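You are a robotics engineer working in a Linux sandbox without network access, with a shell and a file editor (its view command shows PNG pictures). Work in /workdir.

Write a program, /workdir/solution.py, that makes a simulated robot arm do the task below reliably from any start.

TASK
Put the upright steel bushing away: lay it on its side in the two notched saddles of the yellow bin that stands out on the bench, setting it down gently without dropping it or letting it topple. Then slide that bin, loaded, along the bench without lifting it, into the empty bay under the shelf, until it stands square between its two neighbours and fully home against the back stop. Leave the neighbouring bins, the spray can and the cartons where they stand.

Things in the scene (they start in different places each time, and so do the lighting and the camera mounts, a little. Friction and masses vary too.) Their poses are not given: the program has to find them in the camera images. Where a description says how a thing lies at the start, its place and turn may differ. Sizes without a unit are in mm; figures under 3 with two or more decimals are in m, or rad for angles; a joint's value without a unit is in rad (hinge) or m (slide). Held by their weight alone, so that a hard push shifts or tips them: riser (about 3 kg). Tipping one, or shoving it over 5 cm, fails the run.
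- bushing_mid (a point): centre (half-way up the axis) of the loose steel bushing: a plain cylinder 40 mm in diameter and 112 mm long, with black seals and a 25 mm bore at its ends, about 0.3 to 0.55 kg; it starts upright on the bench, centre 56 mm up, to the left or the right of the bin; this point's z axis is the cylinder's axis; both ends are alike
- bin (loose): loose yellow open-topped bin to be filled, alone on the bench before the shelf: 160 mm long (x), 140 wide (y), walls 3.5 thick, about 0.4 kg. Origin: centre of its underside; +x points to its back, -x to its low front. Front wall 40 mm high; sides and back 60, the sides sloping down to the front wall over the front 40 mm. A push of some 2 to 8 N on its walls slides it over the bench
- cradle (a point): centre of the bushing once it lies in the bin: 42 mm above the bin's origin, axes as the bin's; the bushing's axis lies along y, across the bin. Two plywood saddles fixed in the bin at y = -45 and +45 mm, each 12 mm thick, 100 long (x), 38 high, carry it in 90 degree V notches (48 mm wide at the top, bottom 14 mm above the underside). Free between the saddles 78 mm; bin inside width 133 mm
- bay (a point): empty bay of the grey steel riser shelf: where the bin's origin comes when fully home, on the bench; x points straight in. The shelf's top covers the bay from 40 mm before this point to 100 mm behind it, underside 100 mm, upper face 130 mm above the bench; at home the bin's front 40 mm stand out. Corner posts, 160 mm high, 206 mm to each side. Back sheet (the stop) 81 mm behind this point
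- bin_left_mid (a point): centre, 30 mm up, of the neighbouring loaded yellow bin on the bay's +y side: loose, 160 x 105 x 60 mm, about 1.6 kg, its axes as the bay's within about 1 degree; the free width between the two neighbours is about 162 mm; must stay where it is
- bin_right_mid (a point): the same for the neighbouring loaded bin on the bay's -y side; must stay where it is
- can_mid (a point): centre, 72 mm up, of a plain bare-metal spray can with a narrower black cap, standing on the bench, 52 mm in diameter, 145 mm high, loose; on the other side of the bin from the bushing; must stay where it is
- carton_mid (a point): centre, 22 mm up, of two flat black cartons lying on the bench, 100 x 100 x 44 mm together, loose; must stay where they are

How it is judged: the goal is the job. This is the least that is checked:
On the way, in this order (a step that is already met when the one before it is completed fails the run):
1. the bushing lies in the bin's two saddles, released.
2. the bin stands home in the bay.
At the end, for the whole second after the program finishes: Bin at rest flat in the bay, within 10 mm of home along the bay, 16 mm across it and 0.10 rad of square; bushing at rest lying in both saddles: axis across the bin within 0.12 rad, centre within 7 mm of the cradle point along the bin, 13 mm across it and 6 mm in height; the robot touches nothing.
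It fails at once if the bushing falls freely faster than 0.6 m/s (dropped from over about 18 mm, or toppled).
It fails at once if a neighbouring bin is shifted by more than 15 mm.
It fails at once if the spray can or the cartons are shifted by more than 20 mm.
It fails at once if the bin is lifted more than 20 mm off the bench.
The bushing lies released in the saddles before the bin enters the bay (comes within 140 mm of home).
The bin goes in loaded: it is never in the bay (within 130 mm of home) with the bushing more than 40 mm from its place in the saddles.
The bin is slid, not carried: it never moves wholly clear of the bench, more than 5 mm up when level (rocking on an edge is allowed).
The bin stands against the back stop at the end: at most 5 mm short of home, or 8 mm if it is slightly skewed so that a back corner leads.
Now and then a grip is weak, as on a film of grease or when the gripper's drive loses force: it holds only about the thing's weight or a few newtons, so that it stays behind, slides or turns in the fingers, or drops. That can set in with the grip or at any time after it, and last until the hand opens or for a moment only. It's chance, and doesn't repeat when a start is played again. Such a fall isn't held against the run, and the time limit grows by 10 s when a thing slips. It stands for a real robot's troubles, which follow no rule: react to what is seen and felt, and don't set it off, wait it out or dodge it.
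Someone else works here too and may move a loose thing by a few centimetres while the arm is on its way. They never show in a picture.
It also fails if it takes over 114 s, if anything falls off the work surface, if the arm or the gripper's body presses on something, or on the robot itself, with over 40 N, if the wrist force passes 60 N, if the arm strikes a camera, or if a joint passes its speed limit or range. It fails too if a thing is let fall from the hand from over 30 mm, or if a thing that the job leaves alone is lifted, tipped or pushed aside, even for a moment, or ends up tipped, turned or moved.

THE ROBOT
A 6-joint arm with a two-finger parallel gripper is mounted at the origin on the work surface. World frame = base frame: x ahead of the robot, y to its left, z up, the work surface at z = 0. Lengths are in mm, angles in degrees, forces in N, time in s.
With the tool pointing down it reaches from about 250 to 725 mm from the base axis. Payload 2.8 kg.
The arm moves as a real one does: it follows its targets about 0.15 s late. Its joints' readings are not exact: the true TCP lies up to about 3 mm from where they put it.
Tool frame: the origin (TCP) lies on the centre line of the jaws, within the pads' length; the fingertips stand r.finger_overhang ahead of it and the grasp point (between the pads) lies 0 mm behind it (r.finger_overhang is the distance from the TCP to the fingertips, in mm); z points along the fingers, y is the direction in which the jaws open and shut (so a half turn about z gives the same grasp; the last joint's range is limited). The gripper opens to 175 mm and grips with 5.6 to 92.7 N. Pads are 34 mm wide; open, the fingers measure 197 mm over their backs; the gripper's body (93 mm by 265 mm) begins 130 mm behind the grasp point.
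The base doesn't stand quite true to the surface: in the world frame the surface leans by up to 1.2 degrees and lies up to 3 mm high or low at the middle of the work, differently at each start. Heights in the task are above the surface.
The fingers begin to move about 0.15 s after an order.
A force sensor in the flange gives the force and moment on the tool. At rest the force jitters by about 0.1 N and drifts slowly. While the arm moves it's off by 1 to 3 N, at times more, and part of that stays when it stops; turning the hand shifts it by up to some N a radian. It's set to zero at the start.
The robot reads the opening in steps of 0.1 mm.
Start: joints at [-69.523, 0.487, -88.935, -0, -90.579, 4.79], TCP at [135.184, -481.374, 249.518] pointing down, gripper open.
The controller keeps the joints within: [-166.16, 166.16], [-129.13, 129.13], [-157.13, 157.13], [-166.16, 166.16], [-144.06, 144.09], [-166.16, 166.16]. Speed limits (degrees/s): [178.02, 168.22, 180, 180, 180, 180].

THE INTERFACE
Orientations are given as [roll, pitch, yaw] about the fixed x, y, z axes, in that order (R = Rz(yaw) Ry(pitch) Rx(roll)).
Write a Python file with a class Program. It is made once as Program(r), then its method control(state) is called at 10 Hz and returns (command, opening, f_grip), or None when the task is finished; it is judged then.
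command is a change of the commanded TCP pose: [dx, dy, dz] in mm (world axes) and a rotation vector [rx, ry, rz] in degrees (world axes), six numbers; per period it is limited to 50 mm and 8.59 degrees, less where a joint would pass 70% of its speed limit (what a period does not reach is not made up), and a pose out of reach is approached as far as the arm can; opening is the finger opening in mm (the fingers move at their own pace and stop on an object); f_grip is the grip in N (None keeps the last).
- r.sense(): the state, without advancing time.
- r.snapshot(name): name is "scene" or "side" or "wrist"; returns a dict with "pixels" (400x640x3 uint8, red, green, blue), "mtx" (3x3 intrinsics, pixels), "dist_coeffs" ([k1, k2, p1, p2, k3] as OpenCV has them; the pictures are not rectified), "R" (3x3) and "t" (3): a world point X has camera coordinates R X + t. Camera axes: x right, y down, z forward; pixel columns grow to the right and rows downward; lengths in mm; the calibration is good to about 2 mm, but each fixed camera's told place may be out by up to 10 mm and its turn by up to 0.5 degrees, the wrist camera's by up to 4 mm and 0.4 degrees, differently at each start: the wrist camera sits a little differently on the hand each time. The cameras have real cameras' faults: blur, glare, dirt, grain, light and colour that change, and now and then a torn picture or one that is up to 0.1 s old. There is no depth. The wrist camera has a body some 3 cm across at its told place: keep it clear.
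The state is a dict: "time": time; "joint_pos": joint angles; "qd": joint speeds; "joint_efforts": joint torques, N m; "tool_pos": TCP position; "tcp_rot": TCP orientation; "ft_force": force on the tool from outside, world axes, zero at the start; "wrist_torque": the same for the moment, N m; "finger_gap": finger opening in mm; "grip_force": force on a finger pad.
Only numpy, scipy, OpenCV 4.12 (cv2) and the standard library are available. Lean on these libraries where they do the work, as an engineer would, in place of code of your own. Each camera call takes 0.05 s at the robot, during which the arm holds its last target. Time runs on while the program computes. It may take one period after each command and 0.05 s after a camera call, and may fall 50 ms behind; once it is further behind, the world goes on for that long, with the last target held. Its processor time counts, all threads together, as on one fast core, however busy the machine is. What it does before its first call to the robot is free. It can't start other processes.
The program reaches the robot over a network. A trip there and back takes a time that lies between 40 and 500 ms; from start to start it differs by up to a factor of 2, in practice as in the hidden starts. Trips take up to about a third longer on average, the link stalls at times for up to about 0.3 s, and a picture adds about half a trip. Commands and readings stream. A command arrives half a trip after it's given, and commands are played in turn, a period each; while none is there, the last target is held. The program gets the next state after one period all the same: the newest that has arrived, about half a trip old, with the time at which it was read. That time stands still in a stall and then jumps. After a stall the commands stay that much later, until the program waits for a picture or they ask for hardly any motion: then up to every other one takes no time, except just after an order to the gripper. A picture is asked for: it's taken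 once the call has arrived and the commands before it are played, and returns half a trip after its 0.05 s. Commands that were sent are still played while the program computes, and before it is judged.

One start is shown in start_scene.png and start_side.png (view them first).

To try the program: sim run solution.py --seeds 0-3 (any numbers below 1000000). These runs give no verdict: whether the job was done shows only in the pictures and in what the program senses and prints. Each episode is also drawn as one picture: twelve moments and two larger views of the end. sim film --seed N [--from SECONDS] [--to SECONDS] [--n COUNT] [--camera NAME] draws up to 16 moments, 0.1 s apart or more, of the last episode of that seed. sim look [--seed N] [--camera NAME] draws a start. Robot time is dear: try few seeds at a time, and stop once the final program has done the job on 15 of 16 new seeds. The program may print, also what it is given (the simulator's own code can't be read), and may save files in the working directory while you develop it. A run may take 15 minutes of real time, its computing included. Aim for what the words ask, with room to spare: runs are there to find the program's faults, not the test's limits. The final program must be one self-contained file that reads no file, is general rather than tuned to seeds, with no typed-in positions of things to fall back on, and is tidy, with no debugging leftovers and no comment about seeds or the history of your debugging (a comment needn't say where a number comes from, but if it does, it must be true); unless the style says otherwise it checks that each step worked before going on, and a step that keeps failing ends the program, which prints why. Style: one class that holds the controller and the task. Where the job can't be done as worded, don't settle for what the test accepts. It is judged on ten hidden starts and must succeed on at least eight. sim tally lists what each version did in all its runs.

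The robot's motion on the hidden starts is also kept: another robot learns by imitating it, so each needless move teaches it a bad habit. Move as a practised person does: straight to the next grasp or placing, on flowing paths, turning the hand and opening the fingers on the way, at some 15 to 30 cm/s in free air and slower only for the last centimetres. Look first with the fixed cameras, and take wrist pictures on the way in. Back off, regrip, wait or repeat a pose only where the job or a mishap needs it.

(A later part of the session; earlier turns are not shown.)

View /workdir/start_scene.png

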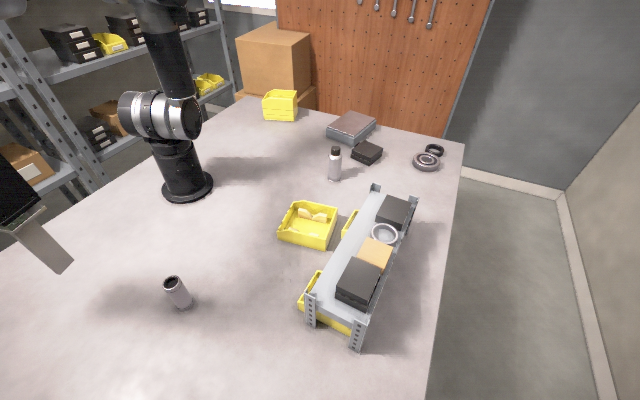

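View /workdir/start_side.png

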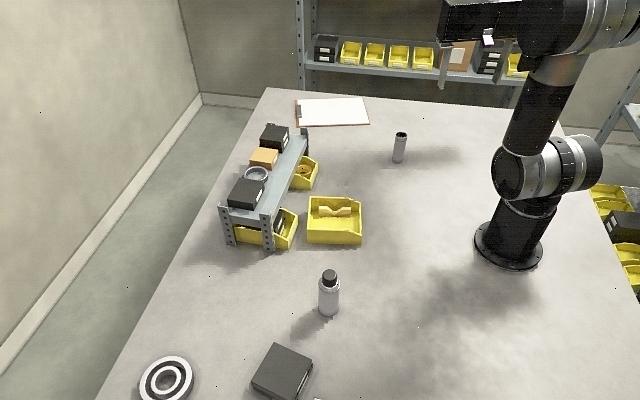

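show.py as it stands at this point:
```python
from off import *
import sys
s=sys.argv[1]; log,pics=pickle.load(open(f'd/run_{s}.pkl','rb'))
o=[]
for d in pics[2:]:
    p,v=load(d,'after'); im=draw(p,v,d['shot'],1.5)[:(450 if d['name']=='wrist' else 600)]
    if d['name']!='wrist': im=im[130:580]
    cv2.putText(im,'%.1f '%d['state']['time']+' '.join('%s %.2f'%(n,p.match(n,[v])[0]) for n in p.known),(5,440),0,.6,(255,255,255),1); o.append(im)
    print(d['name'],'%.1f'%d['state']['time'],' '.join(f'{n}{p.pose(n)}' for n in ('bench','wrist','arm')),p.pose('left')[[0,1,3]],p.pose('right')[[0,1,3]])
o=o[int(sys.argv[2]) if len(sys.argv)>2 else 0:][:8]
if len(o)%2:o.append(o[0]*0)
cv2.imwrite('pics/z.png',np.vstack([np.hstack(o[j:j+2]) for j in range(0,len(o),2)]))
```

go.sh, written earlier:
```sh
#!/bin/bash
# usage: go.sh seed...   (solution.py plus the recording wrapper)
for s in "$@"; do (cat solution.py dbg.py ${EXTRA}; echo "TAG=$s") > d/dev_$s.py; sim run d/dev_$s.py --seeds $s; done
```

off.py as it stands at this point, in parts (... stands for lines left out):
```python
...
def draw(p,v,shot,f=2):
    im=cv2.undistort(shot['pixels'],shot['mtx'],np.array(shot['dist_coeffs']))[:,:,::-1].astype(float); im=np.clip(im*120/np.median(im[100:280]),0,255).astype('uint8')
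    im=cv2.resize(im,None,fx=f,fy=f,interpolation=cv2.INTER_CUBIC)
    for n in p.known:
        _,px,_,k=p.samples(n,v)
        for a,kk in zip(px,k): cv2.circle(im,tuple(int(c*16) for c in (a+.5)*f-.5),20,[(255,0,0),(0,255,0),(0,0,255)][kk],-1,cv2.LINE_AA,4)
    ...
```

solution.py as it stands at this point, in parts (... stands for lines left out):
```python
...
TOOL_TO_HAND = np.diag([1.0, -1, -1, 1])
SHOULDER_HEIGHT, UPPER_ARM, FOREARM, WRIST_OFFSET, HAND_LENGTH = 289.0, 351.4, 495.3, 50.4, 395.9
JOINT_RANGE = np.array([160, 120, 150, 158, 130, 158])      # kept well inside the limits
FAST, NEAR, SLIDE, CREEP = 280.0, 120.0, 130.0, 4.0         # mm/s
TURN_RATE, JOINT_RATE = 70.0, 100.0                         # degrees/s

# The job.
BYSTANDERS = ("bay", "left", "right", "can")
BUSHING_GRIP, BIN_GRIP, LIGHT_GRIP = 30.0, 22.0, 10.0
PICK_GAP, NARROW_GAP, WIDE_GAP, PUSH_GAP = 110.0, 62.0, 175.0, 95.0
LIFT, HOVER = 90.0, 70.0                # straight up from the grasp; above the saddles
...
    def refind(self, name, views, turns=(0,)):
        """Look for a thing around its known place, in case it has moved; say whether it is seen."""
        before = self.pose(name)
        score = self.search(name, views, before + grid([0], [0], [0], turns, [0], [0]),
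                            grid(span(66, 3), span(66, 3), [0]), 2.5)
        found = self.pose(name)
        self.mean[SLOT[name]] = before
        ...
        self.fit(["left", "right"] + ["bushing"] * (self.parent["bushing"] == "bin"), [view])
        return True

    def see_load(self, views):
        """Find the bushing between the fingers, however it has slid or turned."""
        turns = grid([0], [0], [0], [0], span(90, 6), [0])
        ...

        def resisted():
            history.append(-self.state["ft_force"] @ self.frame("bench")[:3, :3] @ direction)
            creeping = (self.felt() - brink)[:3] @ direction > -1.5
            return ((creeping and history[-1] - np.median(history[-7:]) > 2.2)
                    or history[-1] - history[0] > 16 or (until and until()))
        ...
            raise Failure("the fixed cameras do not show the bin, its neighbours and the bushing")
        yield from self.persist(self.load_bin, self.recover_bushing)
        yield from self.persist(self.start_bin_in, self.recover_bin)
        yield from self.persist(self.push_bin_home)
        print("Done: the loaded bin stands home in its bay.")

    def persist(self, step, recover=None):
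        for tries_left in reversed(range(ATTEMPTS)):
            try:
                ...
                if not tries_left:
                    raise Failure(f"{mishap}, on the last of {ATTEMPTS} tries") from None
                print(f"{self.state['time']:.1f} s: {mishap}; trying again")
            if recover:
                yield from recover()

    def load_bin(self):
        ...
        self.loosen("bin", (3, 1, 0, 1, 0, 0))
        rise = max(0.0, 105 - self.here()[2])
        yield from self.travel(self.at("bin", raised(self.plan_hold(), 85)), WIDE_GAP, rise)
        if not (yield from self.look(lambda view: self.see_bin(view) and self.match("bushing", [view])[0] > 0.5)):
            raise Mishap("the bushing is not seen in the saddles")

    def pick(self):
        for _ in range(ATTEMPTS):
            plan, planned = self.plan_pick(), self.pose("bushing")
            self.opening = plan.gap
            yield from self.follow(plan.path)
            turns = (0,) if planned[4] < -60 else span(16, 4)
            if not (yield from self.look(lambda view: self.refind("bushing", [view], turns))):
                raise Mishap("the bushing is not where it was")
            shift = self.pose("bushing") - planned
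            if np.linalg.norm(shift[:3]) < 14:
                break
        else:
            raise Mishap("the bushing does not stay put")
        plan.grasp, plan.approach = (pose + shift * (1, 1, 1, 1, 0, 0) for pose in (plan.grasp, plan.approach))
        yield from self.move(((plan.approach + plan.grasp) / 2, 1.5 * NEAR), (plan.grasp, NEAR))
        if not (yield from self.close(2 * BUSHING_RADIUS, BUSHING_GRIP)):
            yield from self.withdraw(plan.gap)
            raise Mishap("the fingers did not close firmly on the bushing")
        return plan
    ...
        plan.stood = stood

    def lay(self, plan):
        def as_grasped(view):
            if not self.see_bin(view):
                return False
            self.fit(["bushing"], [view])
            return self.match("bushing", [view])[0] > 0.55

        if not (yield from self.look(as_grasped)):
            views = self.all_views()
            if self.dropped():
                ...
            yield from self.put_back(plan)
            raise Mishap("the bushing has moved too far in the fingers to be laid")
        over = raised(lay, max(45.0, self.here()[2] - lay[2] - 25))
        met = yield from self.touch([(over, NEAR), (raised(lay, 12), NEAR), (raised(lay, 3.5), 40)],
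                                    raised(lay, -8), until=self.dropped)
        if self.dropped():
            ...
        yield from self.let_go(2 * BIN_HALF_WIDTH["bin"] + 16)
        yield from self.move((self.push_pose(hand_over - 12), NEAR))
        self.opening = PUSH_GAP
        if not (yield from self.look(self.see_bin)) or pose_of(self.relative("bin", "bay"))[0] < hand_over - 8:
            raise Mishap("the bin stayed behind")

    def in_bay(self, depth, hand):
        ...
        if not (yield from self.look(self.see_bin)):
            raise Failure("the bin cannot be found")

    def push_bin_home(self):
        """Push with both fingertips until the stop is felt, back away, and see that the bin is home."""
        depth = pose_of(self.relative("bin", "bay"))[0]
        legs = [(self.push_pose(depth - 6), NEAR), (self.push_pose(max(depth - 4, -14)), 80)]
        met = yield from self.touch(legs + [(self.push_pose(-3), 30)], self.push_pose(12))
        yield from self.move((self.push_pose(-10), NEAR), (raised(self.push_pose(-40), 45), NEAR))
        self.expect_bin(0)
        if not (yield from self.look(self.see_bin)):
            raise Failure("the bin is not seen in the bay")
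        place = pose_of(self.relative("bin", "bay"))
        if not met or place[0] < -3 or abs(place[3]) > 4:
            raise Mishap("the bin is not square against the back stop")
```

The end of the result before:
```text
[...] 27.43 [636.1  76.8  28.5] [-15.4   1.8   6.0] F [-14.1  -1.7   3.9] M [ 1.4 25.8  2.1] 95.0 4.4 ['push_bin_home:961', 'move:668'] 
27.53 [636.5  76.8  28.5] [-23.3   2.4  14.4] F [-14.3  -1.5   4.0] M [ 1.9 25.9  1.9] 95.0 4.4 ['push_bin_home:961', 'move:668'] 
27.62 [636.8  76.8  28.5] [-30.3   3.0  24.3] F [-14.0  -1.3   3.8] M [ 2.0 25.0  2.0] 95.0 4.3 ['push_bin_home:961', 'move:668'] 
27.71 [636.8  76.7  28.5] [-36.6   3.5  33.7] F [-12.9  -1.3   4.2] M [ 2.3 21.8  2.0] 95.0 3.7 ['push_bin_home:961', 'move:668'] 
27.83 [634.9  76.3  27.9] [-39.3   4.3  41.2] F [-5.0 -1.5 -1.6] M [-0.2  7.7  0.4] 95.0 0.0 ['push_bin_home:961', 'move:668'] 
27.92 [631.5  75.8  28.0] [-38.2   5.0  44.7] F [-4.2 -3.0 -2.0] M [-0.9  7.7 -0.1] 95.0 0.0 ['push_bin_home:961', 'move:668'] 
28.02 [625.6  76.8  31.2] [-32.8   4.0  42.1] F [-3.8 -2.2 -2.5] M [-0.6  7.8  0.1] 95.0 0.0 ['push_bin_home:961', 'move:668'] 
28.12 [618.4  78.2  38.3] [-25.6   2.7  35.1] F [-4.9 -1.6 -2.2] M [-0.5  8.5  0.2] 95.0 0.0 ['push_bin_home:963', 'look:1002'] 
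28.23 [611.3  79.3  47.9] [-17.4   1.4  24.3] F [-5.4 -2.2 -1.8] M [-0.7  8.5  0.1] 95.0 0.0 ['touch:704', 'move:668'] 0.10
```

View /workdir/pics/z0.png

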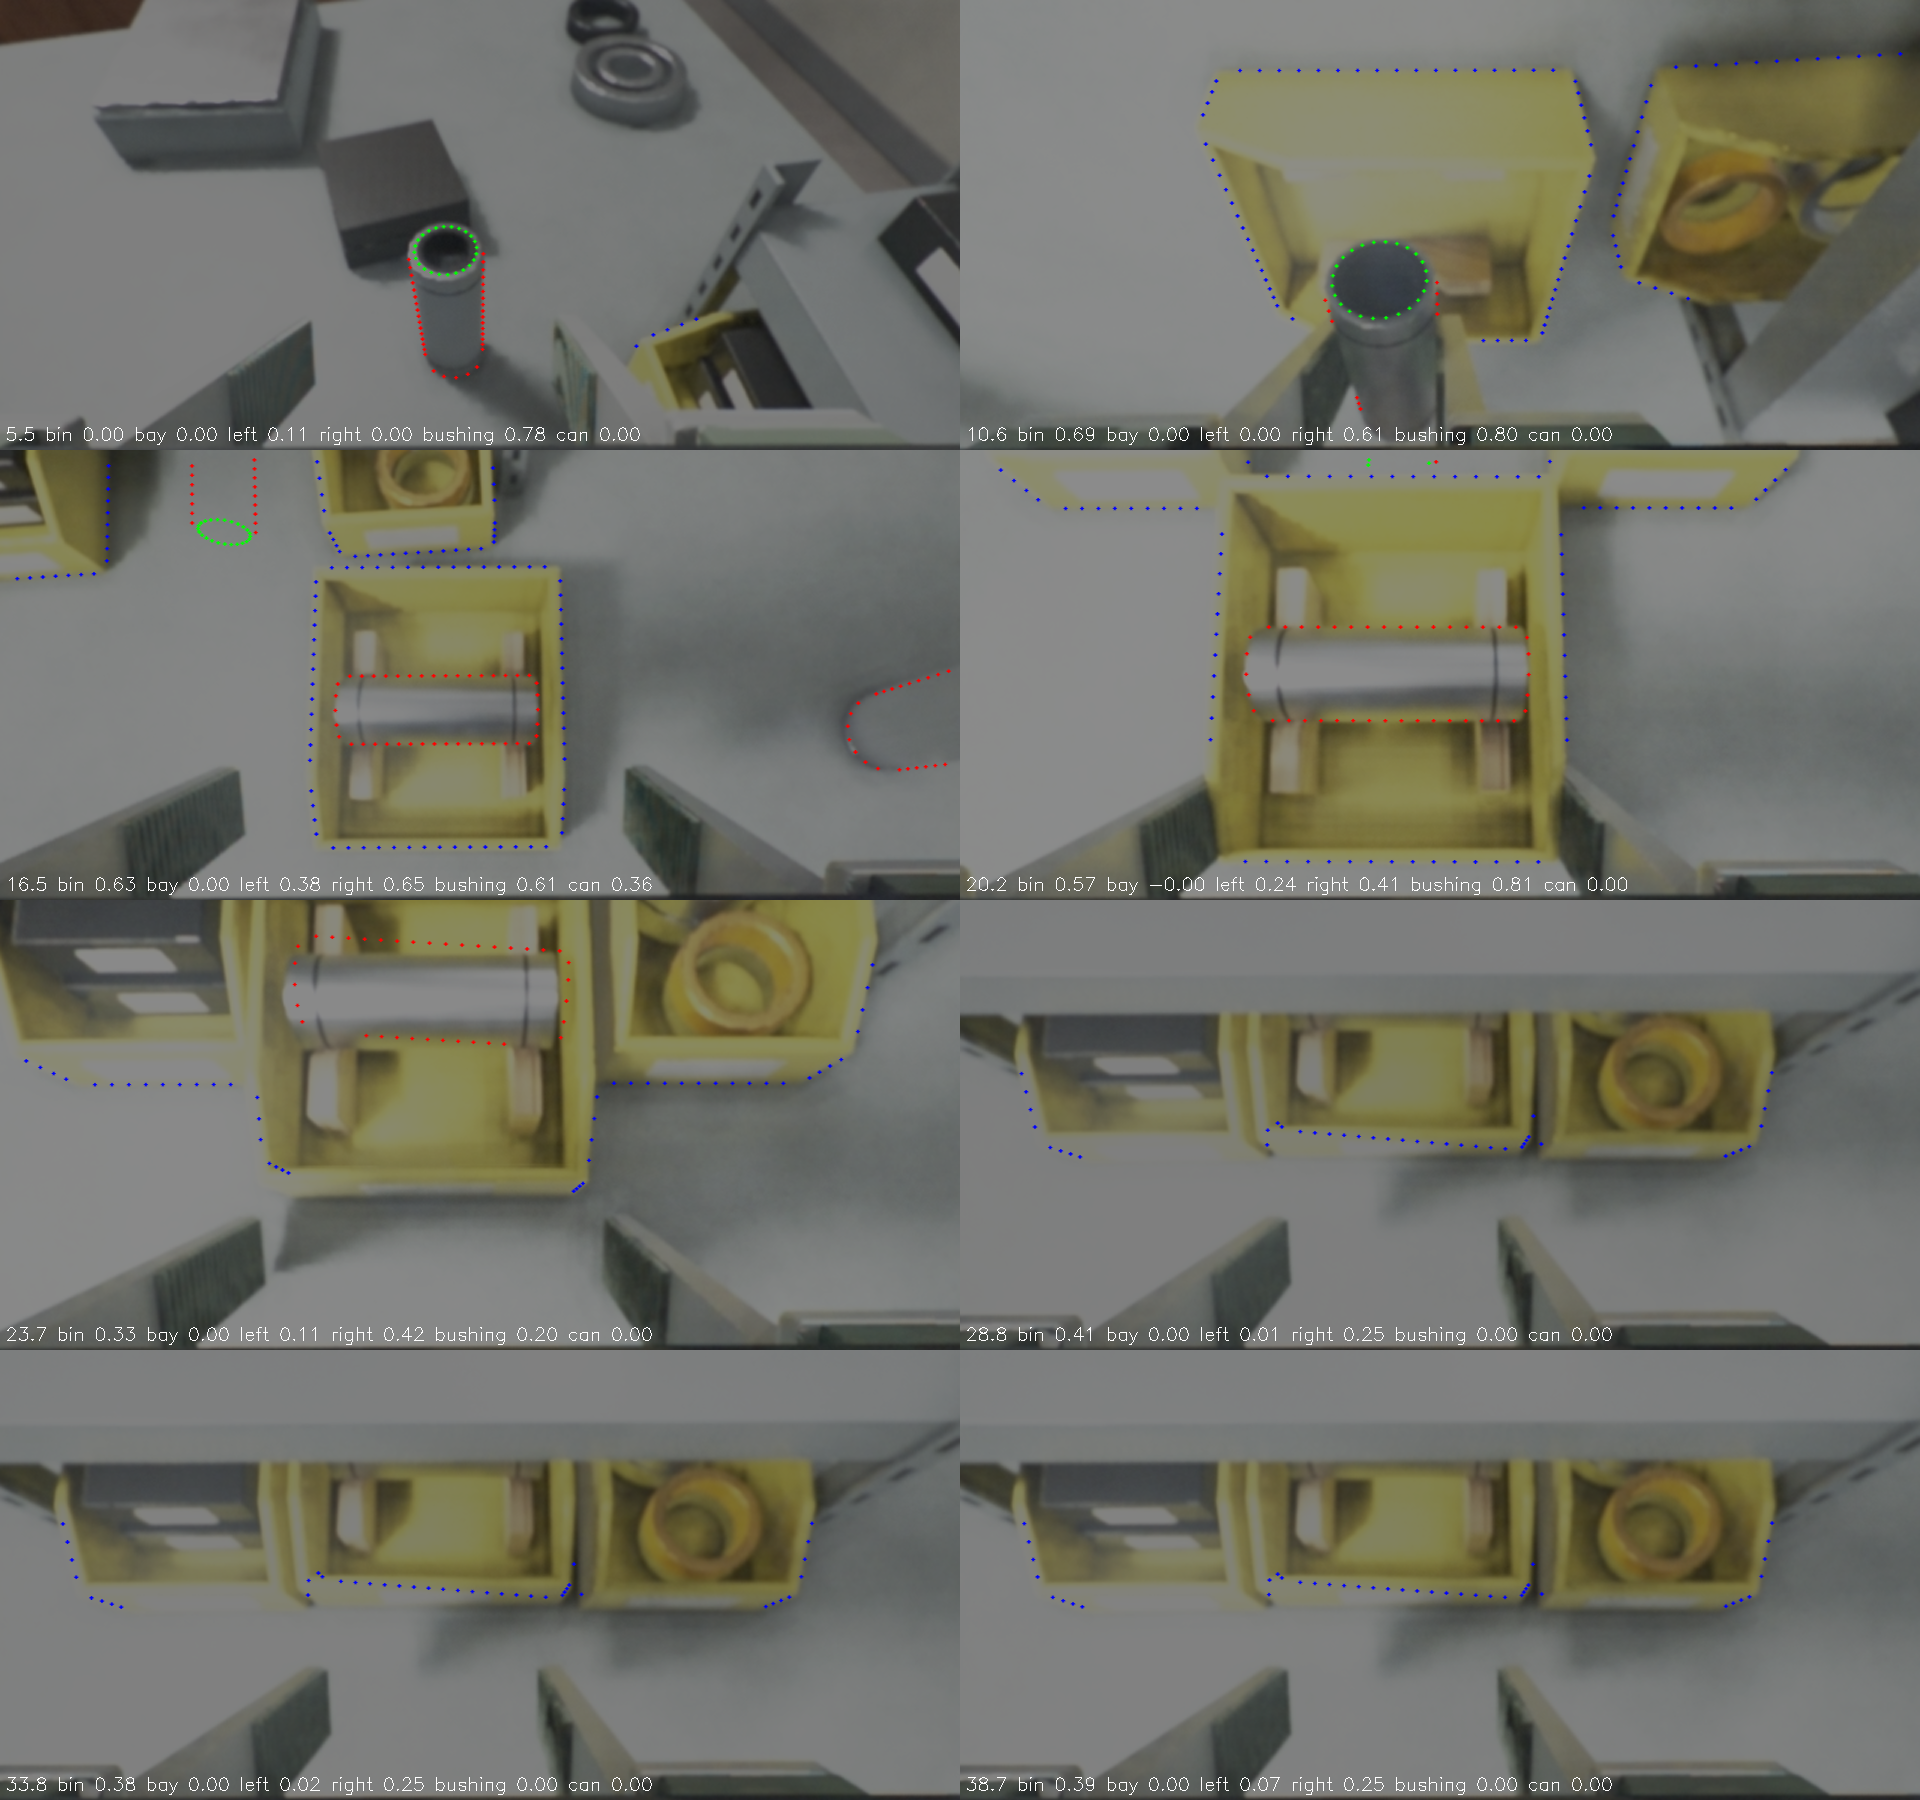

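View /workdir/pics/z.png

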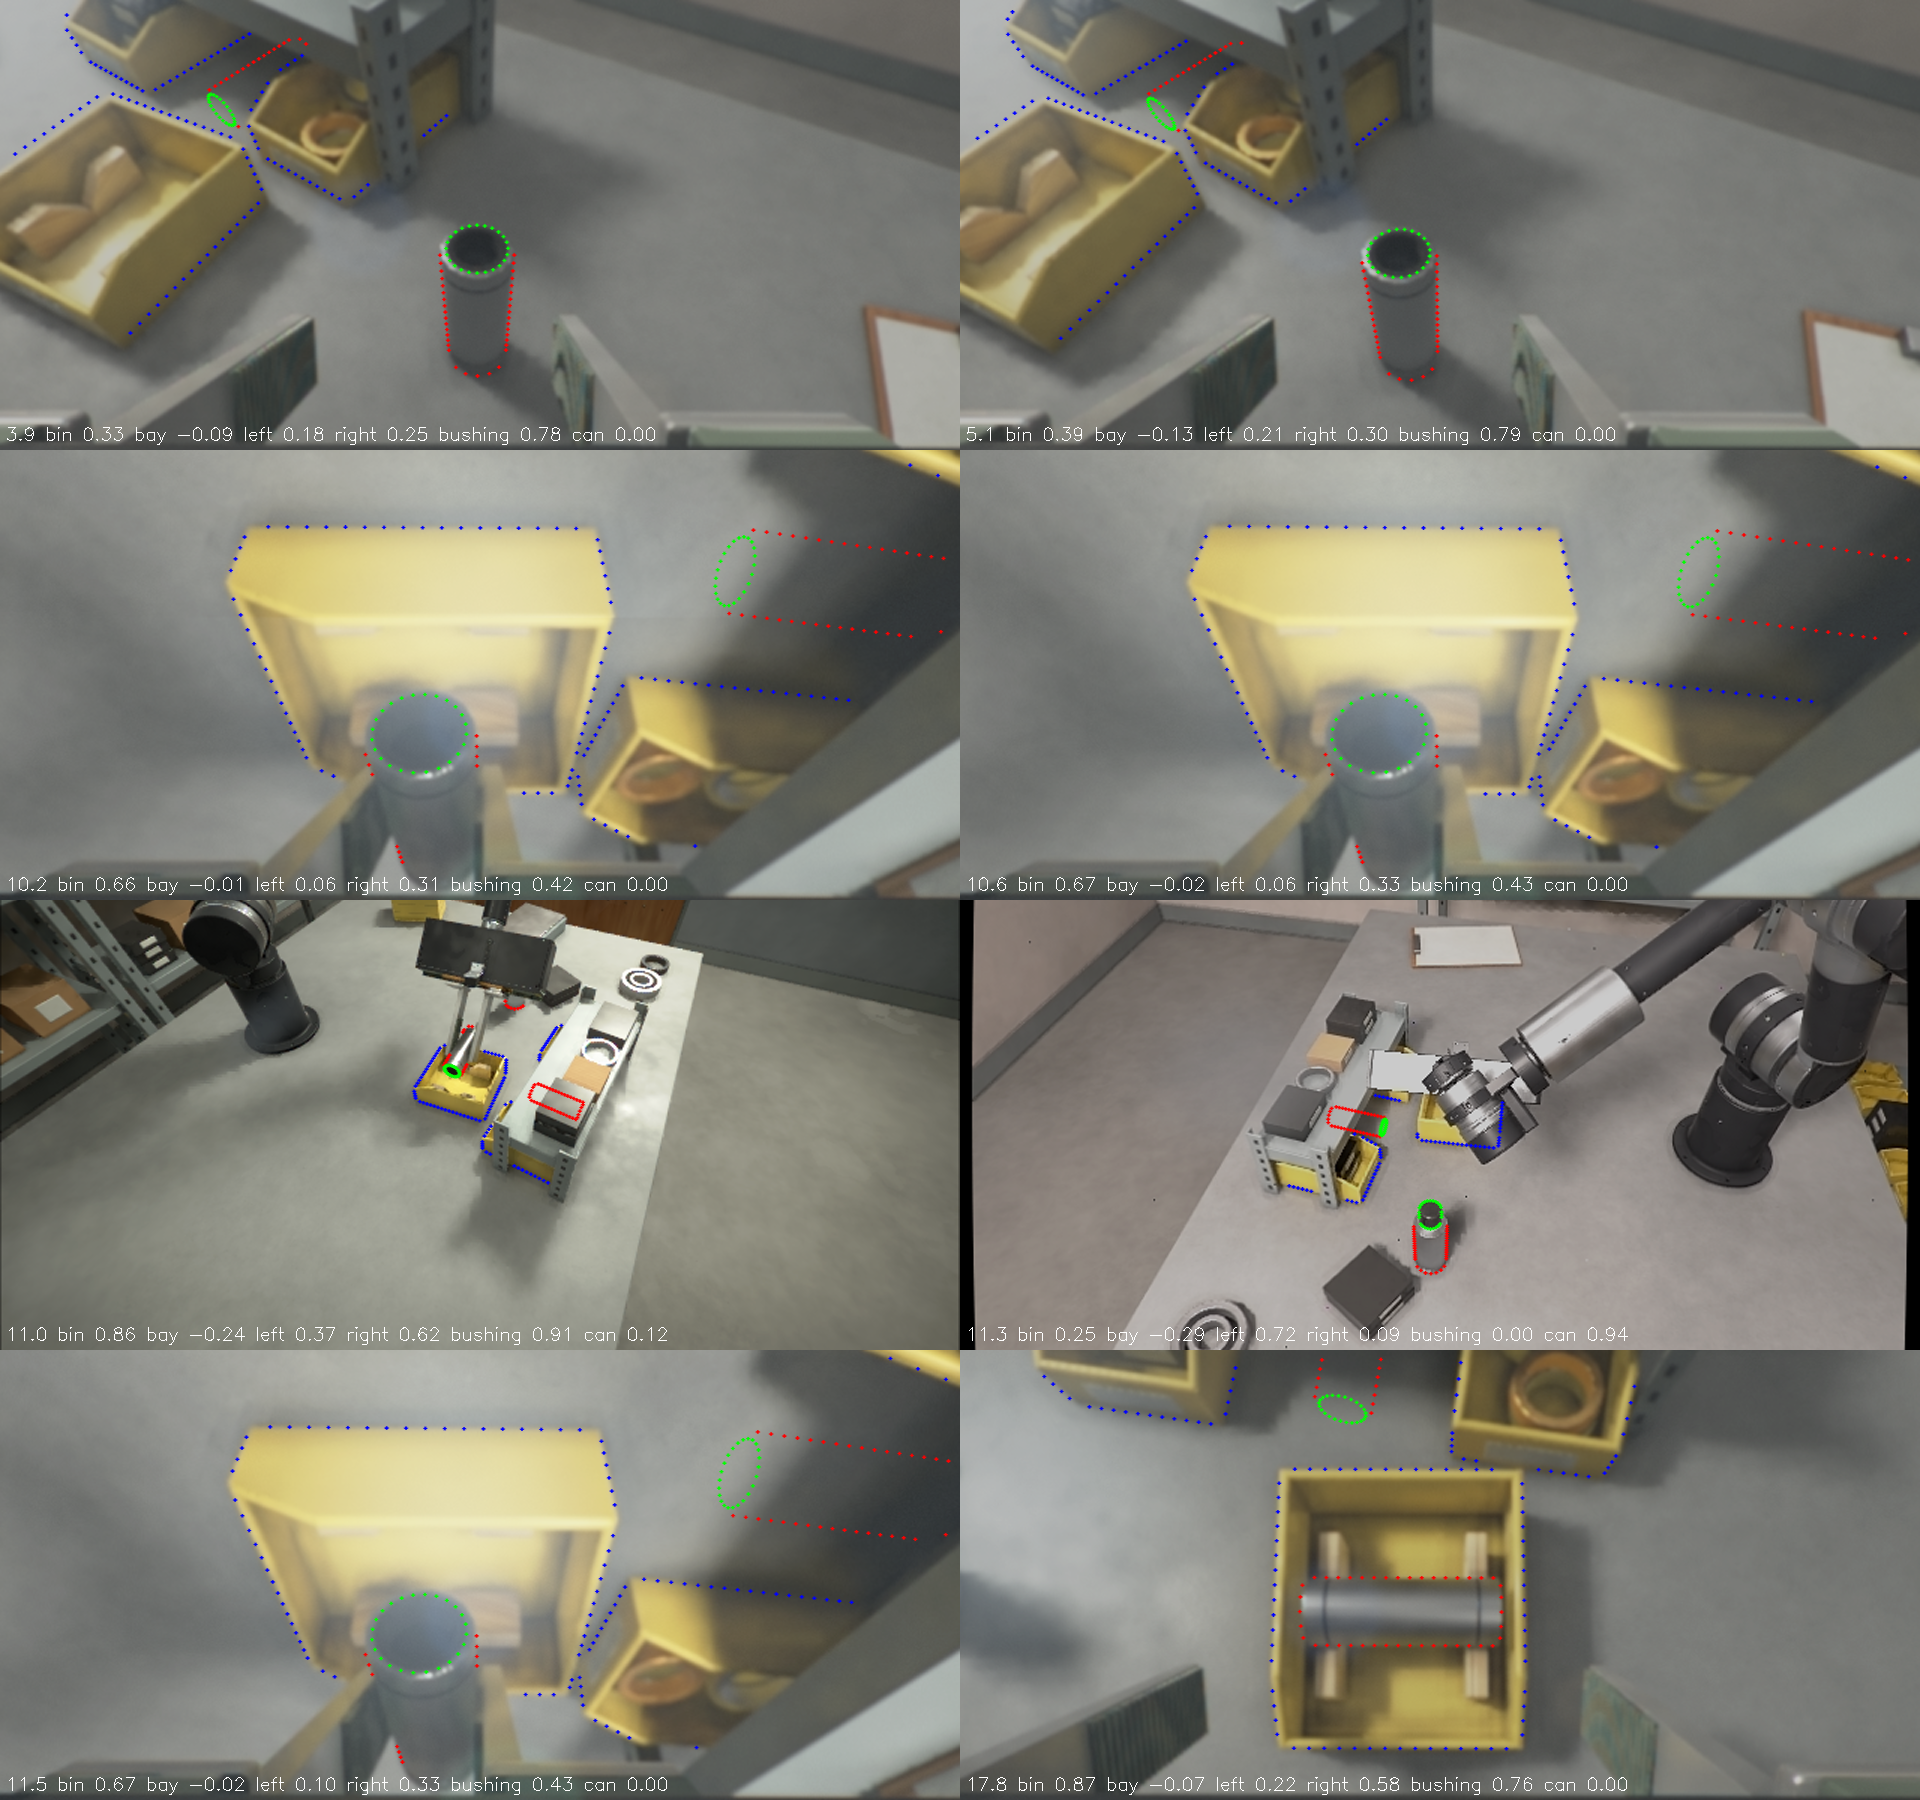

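```bash
cd /workdir; cat > ed.py <<'E'
def sub(*pairs):
    s=open('solution.py').read()
    for a,b in pairs:
        if isinstance(a,tuple):
            i=s.index(a[0]); j=s.index(a[1],i) if a[1] else len(s); s=s[:i]+b+s[j:]
        else:
            assert s.count(a)==1,(s.count(a),a); s=s.replace(a,b)
    open('solution.py','w').write(s)
E
python3 - <<'E'
from ed import sub
sub((("    def push_bin_home",None),'''    def push_bin_home(self):
        """Push with both fingertips until the stop is felt where it should be, then back away."""
        legs, depth = [(self.push_pose(HAND_OVER), 60), (self.push_pose(-12), 90), (self.push_pose(-2), 30)], -np.inf
        for _ in range(ATTEMPTS):
            if not (yield from self.touch(legs, self.push_pose(9))):
                problem = "the back stop was not felt"
                break
            earlier, depth = depth, (np.linalg.inv(matrix(self.push_pose(0))) @ matrix(self.here()))[:3, 3]
            depth = float(matrix((0, 0, 0, 0, PUSH_PITCH, 0))[0, :3] @ depth)
            problem = f"the bin sticks {-depth:.0f} mm short of home"
            # Resistance a little early is the stop only if it is met twice at the same place.
            if depth > -1 or (depth > -4 and depth - earlier < 1.5):
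                problem = None
                break
            legs = [(self.push_pose(depth - 3), 30), (self.push_pose(depth - 1), 30)]
        yield from self.move((self.at("hand", (-8, 0, 3, 0, 0, 0)), NEAR), (self.at("hand", (-20, 0, 50, 0, 0, 0)), NEAR))
        if problem:
            raise Failure(problem)
'''),
('''            earlier, depth = depth, (np.linalg.inv(matrix(self.push_pose(0))) @ matrix(self.here()))[:3, 3]
            depth = float(matrix((0, 0, 0, 0, PUSH_PITCH, 0))[0, :3] @ depth)
''','''            earlier, depth = depth, (self.here() - self.push_pose(0))[:3] @ self.relative("bay", "bench")[:3, 0]
'''),
("yield from self.persist(self.push_bin_home)","yield from self.push_bin_home()"),
("def persist(self, step, recover=None):","def persist(self, step, recover):"),
('''            if recover:
                yield from recover()''','''            yield from recover()'''),
('''        if not (yield from self.look(self.see_bin)) or pose_of(self.relative("bin", "bay"))[0] < hand_over - 8:
            raise Mishap("the bin stayed behind")''','''        if not (yield from self.wait(1.5, lambda: self.state["finger_gap"] < 2 * BIN_HALF_WIDTH["bin"] - 6)):
            raise Mishap("the bin stayed behind, between the fingers")'''),
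("@ direction > -1.5","@ direction > -5"),
("130.0, 4.0 ","130.0, 3.5 "),
("(raised(lay, 3.5), 40)","(raised(lay, 3), 40)"),
(("        def as_grasped","        if not (yield from self.look(as_grasped"),''),
("self.look(as_grasped)","self.look(lambda view: self.see_bin(view) and self.still_as_grasped(view))"),
('''    def see_load(''','''    def still_as_grasped(self, view):
        """Refine the bushing's place in the hand; say whether no other place fits clearly better."""
        self.fit(["bushing"], [view])
        scores = self.match("bushing", [view], grid(span(40, 1.5), [0], span(40, 1.5)))
        return scores[len(scores) // 2] > max(SEEN, 0.8 * scores.max())

    def see_load('''),
('''self.match("bushing", [view])[0] > 0.5)''','''self.match("bushing", [view])[0] > 0.3)'''),
(("    def pick(self)","        if not (yield from self.close(2 * BUSHING"),'''    def pick(self):
        plan, planned = self.plan_pick(), self.pose("bushing")
        self.opening = plan.gap
        yield from self.follow(plan.path)
        turns = (0,) if planned[4] < -60 else span(16, 4)
        if not (yield from self.look(lambda view: self.refind("bushing", [view], turns))):
            raise Mishap("the bushing is not where it was")
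        shift = (self.pose("bushing") - planned) * (1, 1, 1, 1, 0, 0)
        plan.grasp, plan.approach = plan.grasp + shift, plan.approach + shift
        way_down = np.linspace(plan.approach, plan.grasp, 4)
        legs = [(way_down[2], 1.5 * NEAR), (plan.grasp, NEAR)]
        if np.linalg.norm(shift[:3]) > 6:
            if self.room_at(way_down, plan.gap) < 10:
                raise Mishap("the bushing has been moved to where this grasp has no room")
            legs.insert(0, (0.85 * plan.approach + 0.15 * plan.grasp, NEAR))
        yield from self.move(*legs)
'''),
('''        score = self.search(name, views, before + grid([0], [0], [0], turns, [0], [0]),
                            grid(span(66, 3), span(66, 3), [0]), 2.5)''','''        parts = [name] + ["bushing"] * (self.parent["bushing"] == name)
        score = self.search(name, views, before + grid([0], [0], [0], turns, [0], [0]),
                            grid(span(66, 3), span(66, 3), [0]), 2.5, parts)'''),
("BUSHING_GRIP, BIN_GRIP, LIGHT_GRIP = 30.0, 22.0, 10.0","BUSHING_GRIP, BIN_GRIP = 30.0, 22.0"),
)
E
sed -i "s/    for n in p.known:/    for n in [k for k in p.known if k!='bay']:/" off.py
python3 show.py 6 >/dev/null; ./go.sh 3 4 7 8 9 10 11 12 2>&1 | grep -v "^1 run\|drawn"
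```

View /workdir/pics/z.png

```text
seed 3: ran (28.67 s, 1.02 s of it while the program computed)
  peaks (forces smoothed over 0.04 s; joint_speed as a share of its limit): {'wrist_N': 11.05, 'joint_speed': 0.44}; upsets: ['bushing was moved 25 mm at 4.0 s']
  printed:
      look 5.2 True bin 0.00 bushing 0.80 bin [-186.3   51.9   11.8] bu bench [-128.6  357.1   56.     0.   -90. ]
      look 10.4 True bin 0.87 bushing 0.87 bin [-185.5   51.5   11.7] bu hand [ -1.1   0.    3.6   0.  -45.2]
      touch True 2.2 past brink t=12.9
      look 16.8 True bin 0.92 bushing 0.86 bin [-184.2   49.8   12.3] bu bin [-0.2 -1.4 42.  90.  -0. ]
      look 19.6 True bin 0.88 bushing 0.91 bin [-181.3    1.7    0.5] bu bin [-0.3 -1.2 41.9 89.9 -0. ]
      touch True 5.1 past brink t=26.3
    Done: the loaded bin stands home in its bay.
seed 4: ran (27.37 s, 1.17 s of it while the program computed)
  peaks (forces smoothed over 0.04 s; joint_speed as a share of its limit): {'wrist_N': 18.26, 'joint_speed': 0.47}
  printed:
      look 4.3 True bin 0.00 bushing 0.82 bin [-231.1  -26.     1.1] bu bench [  12.  -320.5   56.     0.   -90. ]
      look 9.2 True bin 0.86 bushing 0.93 bin [-228.5  -26.7    0.9] bu hand [ -0.8  -0.    3.2   0.  -44.8]
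      touch True 2.7 past brink t=11.6
      look 15.5 True bin 0.86 bushing 0.77 bin [-228.5  -27.5    1.5] bu bin [ 0.  -0.3 42.  90.   0. ]
      look 18.8 True bin 0.88 bushing 0.76 bin [-181.2   -3.4   -0.2] bu bin [ 0.1 -0.6 42.  90.   0. ]
      touch True 3.4 past brink t=25.0
    Done: the loaded bin stands home in its bay.
seed 7: ran (28.49 s, 1.08 s of it while the program computed)
  peaks (forces smoothed over 0.04 s; joint_speed as a share of its limit): {'wrist_N': 16.64, 'joint_speed': 0.4}
  printed:
      look 5.2 True bin 0.00 bushing 0.85 bin [-215.1   -1.7    4.7] bu bench [ 63.4 245.2  56.    0.  -90. ]
      look 10.1 True bin 0.79 bushing 0.72 bin [-213.4   -3.5    4.8] bu hand [  0.2   0.    4.9   0.  -45.8]
      touch True 3.5 past brink t=12.8
      look 16.8 True bin 0.91 bushing 0.71 bin [-212.6   -4.     4.7] bu bin [-0.1 -1.  42.  90.  -0. ]
      look 19.6 True bin 0.89 bushing 0.79 bin [-181.4   -0.3    0.2] bu bin [-0.3 -1.  41.9 90.   0. ]
      touch True 4.7 past brink t=26.2
    Done: the loaded bin stands home in its bay.
seed 8: ran (26.99 s, 1.02 s of it while the program computed)
  peaks (forces smoothed over 0.04 s; joint_speed as a share of its limit): {'wrist_N': 10.97, 'joint_speed': 0.54}; upsets: ['bushing was moved 16 mm at 3.3 s']
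  printed:
      look 4.0 True bin 0.00 bushing 0.88 bin [-219.7 -137.    -5. ] bu bench [ -18.8 -401.8   56.     0.   -90. ]
      look 8.8 True bin 0.82 bushing 0.87 bin [-218.2 -134.7   -5.1] bu hand [  0.5   0.    3.9   0.  -45. ]
      touch True 1.9 past brink t=11.0
      look 15.0 True bin 0.91 bushing 0.77 bin [-218.4 -135.5   -5.3] bu bin [ 0.   0.7 42.  90.   0. ]
      look 18.6 True bin 0.89 bushing 0.82 bin [-181.2   -1.1   -0.1] bu bin [ 0.1  0.8 42.  90.   0. ]
      touch True 4.0 past brink t=24.7
    Done: the loaded bin stands home in its bay.
seed 9: ran (29.51 s, 1.18 s of it while the program computed)
  peaks (forces smoothed over 0.04 s; joint_speed as a share of its limit): {'wrist_N': 14.86, 'joint_speed': 0.52}; upsets: ['bushing was moved 22 mm at 3.4 s']
  printed:
      look 4.1 True bin 0.25 bushing 0.82 bin [-199.3   34.8    5.4] bu bench [  12.8 -355.9   56.     0.   -90. ]
      look 9.5 True bin 0.65 bushing 0.53 bin [-194.9   33.4    5.2] bu hand [  0.4  -0.    4.5  -0.  -38.5]
      touch True 7.1 past brink t=13.2
      look 17.1 True bin 0.75 bushing 0.56 bin [-195.9   35.2    4.9] bu bin [-0.   2.9 42.  90.   0. ]
      look 20.2 True bin 0.80 bushing 0.65 bin [-180.8    1.3    0.3] bu bin [-0.   3.7 42.  90.   0. ]
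      touch True 4.6 past brink t=27.1
    Done: the loaded bin stands home in its bay.
seed 10: ran (28.2 s, 1.11 s of it while the program computed)
  peaks (forces smoothed over 0.04 s; joint_speed as a share of its limit): {'wrist_N': 11.73, 'joint_speed': 0.39}
  printed:
      look 5.1 True bin 0.00 bushing 0.89 bin [-198.1   46.4   16.8] bu bench [-116.3  232.1   56.     0.   -90. ]
      look 10.1 True bin 0.86 bushing 0.95 bin [-195.6   47.7   16.1] bu hand [ -0.9   0.1   4.4   0.  -45.2]
      touch True 3.9 past brink t=12.9
      look 16.8 True bin 0.90 bushing 0.72 bin [-194.7   47.2   15.8] bu bin [-0.   1.2 42.  90.   0. ]
      look 19.6 True bin 0.84 bushing 0.84 bin [-180.4    1.7    1. ] bu bin [-0.1  1.6 42.  90.   0. ]
      touch True 4.5 past brink t=25.9
    Done: the loaded bin stands home in its bay.
seed 11: ran (26.77 s, 1.03 s of it while the program computed)
  peaks (forces smoothed over 0.04 s; joint_speed as a share of its limit): {'wrist_N': 14.31, 'joint_speed': 0.4}
  printed:
      look 4.7 True bin 0.00 bushing 0.71 bin [-208.3  -45.2   13.5] bu bench [-25.6 207.9  56.    0.  -90. ]
      look 9.5 True bin 0.79 bushing 0.75 bin [-207.3  -46.7   13.5] bu hand [ -2.2  -0.    2.8  -0.  -44.6]
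      touch True -1.3 past brink t=11.0
      look 14.6 True bin 0.89 bushing 0.75 bin [-206.1  -47.1   13.9] bu bin [ 0.  -4.2 42.  90.  -0. ]
      look 17.8 True bin 0.87 bushing 0.66 bin [-180.3    0.3    0.2] bu bin [-0.  -4.4 41.9 90.   0. ]
      touch True 5.1 past brink t=24.4
    Done: the loaded bin stands home in its bay.
seed 12: ran (27.18 s, 1.02 s of it while the program computed)
  peaks (forces smoothed over 0.04 s; joint_speed as a share of its limit): {'wrist_N': 15.94, 'joint_speed': 0.39}
  printed:
      look 4.8 True bin 0.00 bushing 0.67 bin [-217.5  -93.4    2.5] bu bench [-101.  239.   56.    0.  -90.]
      look 9.5 True bin 0.82 bushing 0.90 bin [-216.9  -93.3    2.2] bu hand [  0.1   0.    3.9  -0.  -44.8]
      touch True 3.7 past brink t=12.1
      look 15.8 True bin 0.93 bushing 0.85 bin [-216.   -94.     2.2] bu bin [-0.1  1.2 42.  90.   0. ]
      look 19.0 True bin 0.91 bushing 0.88 bin [-180.7   -4.3   -0. ] bu bin [-0.2  1.3 41.9 90.   0. ]
      touch True 3.6 past brink t=24.9
    Done: the loaded bin stands home in its bay.
```

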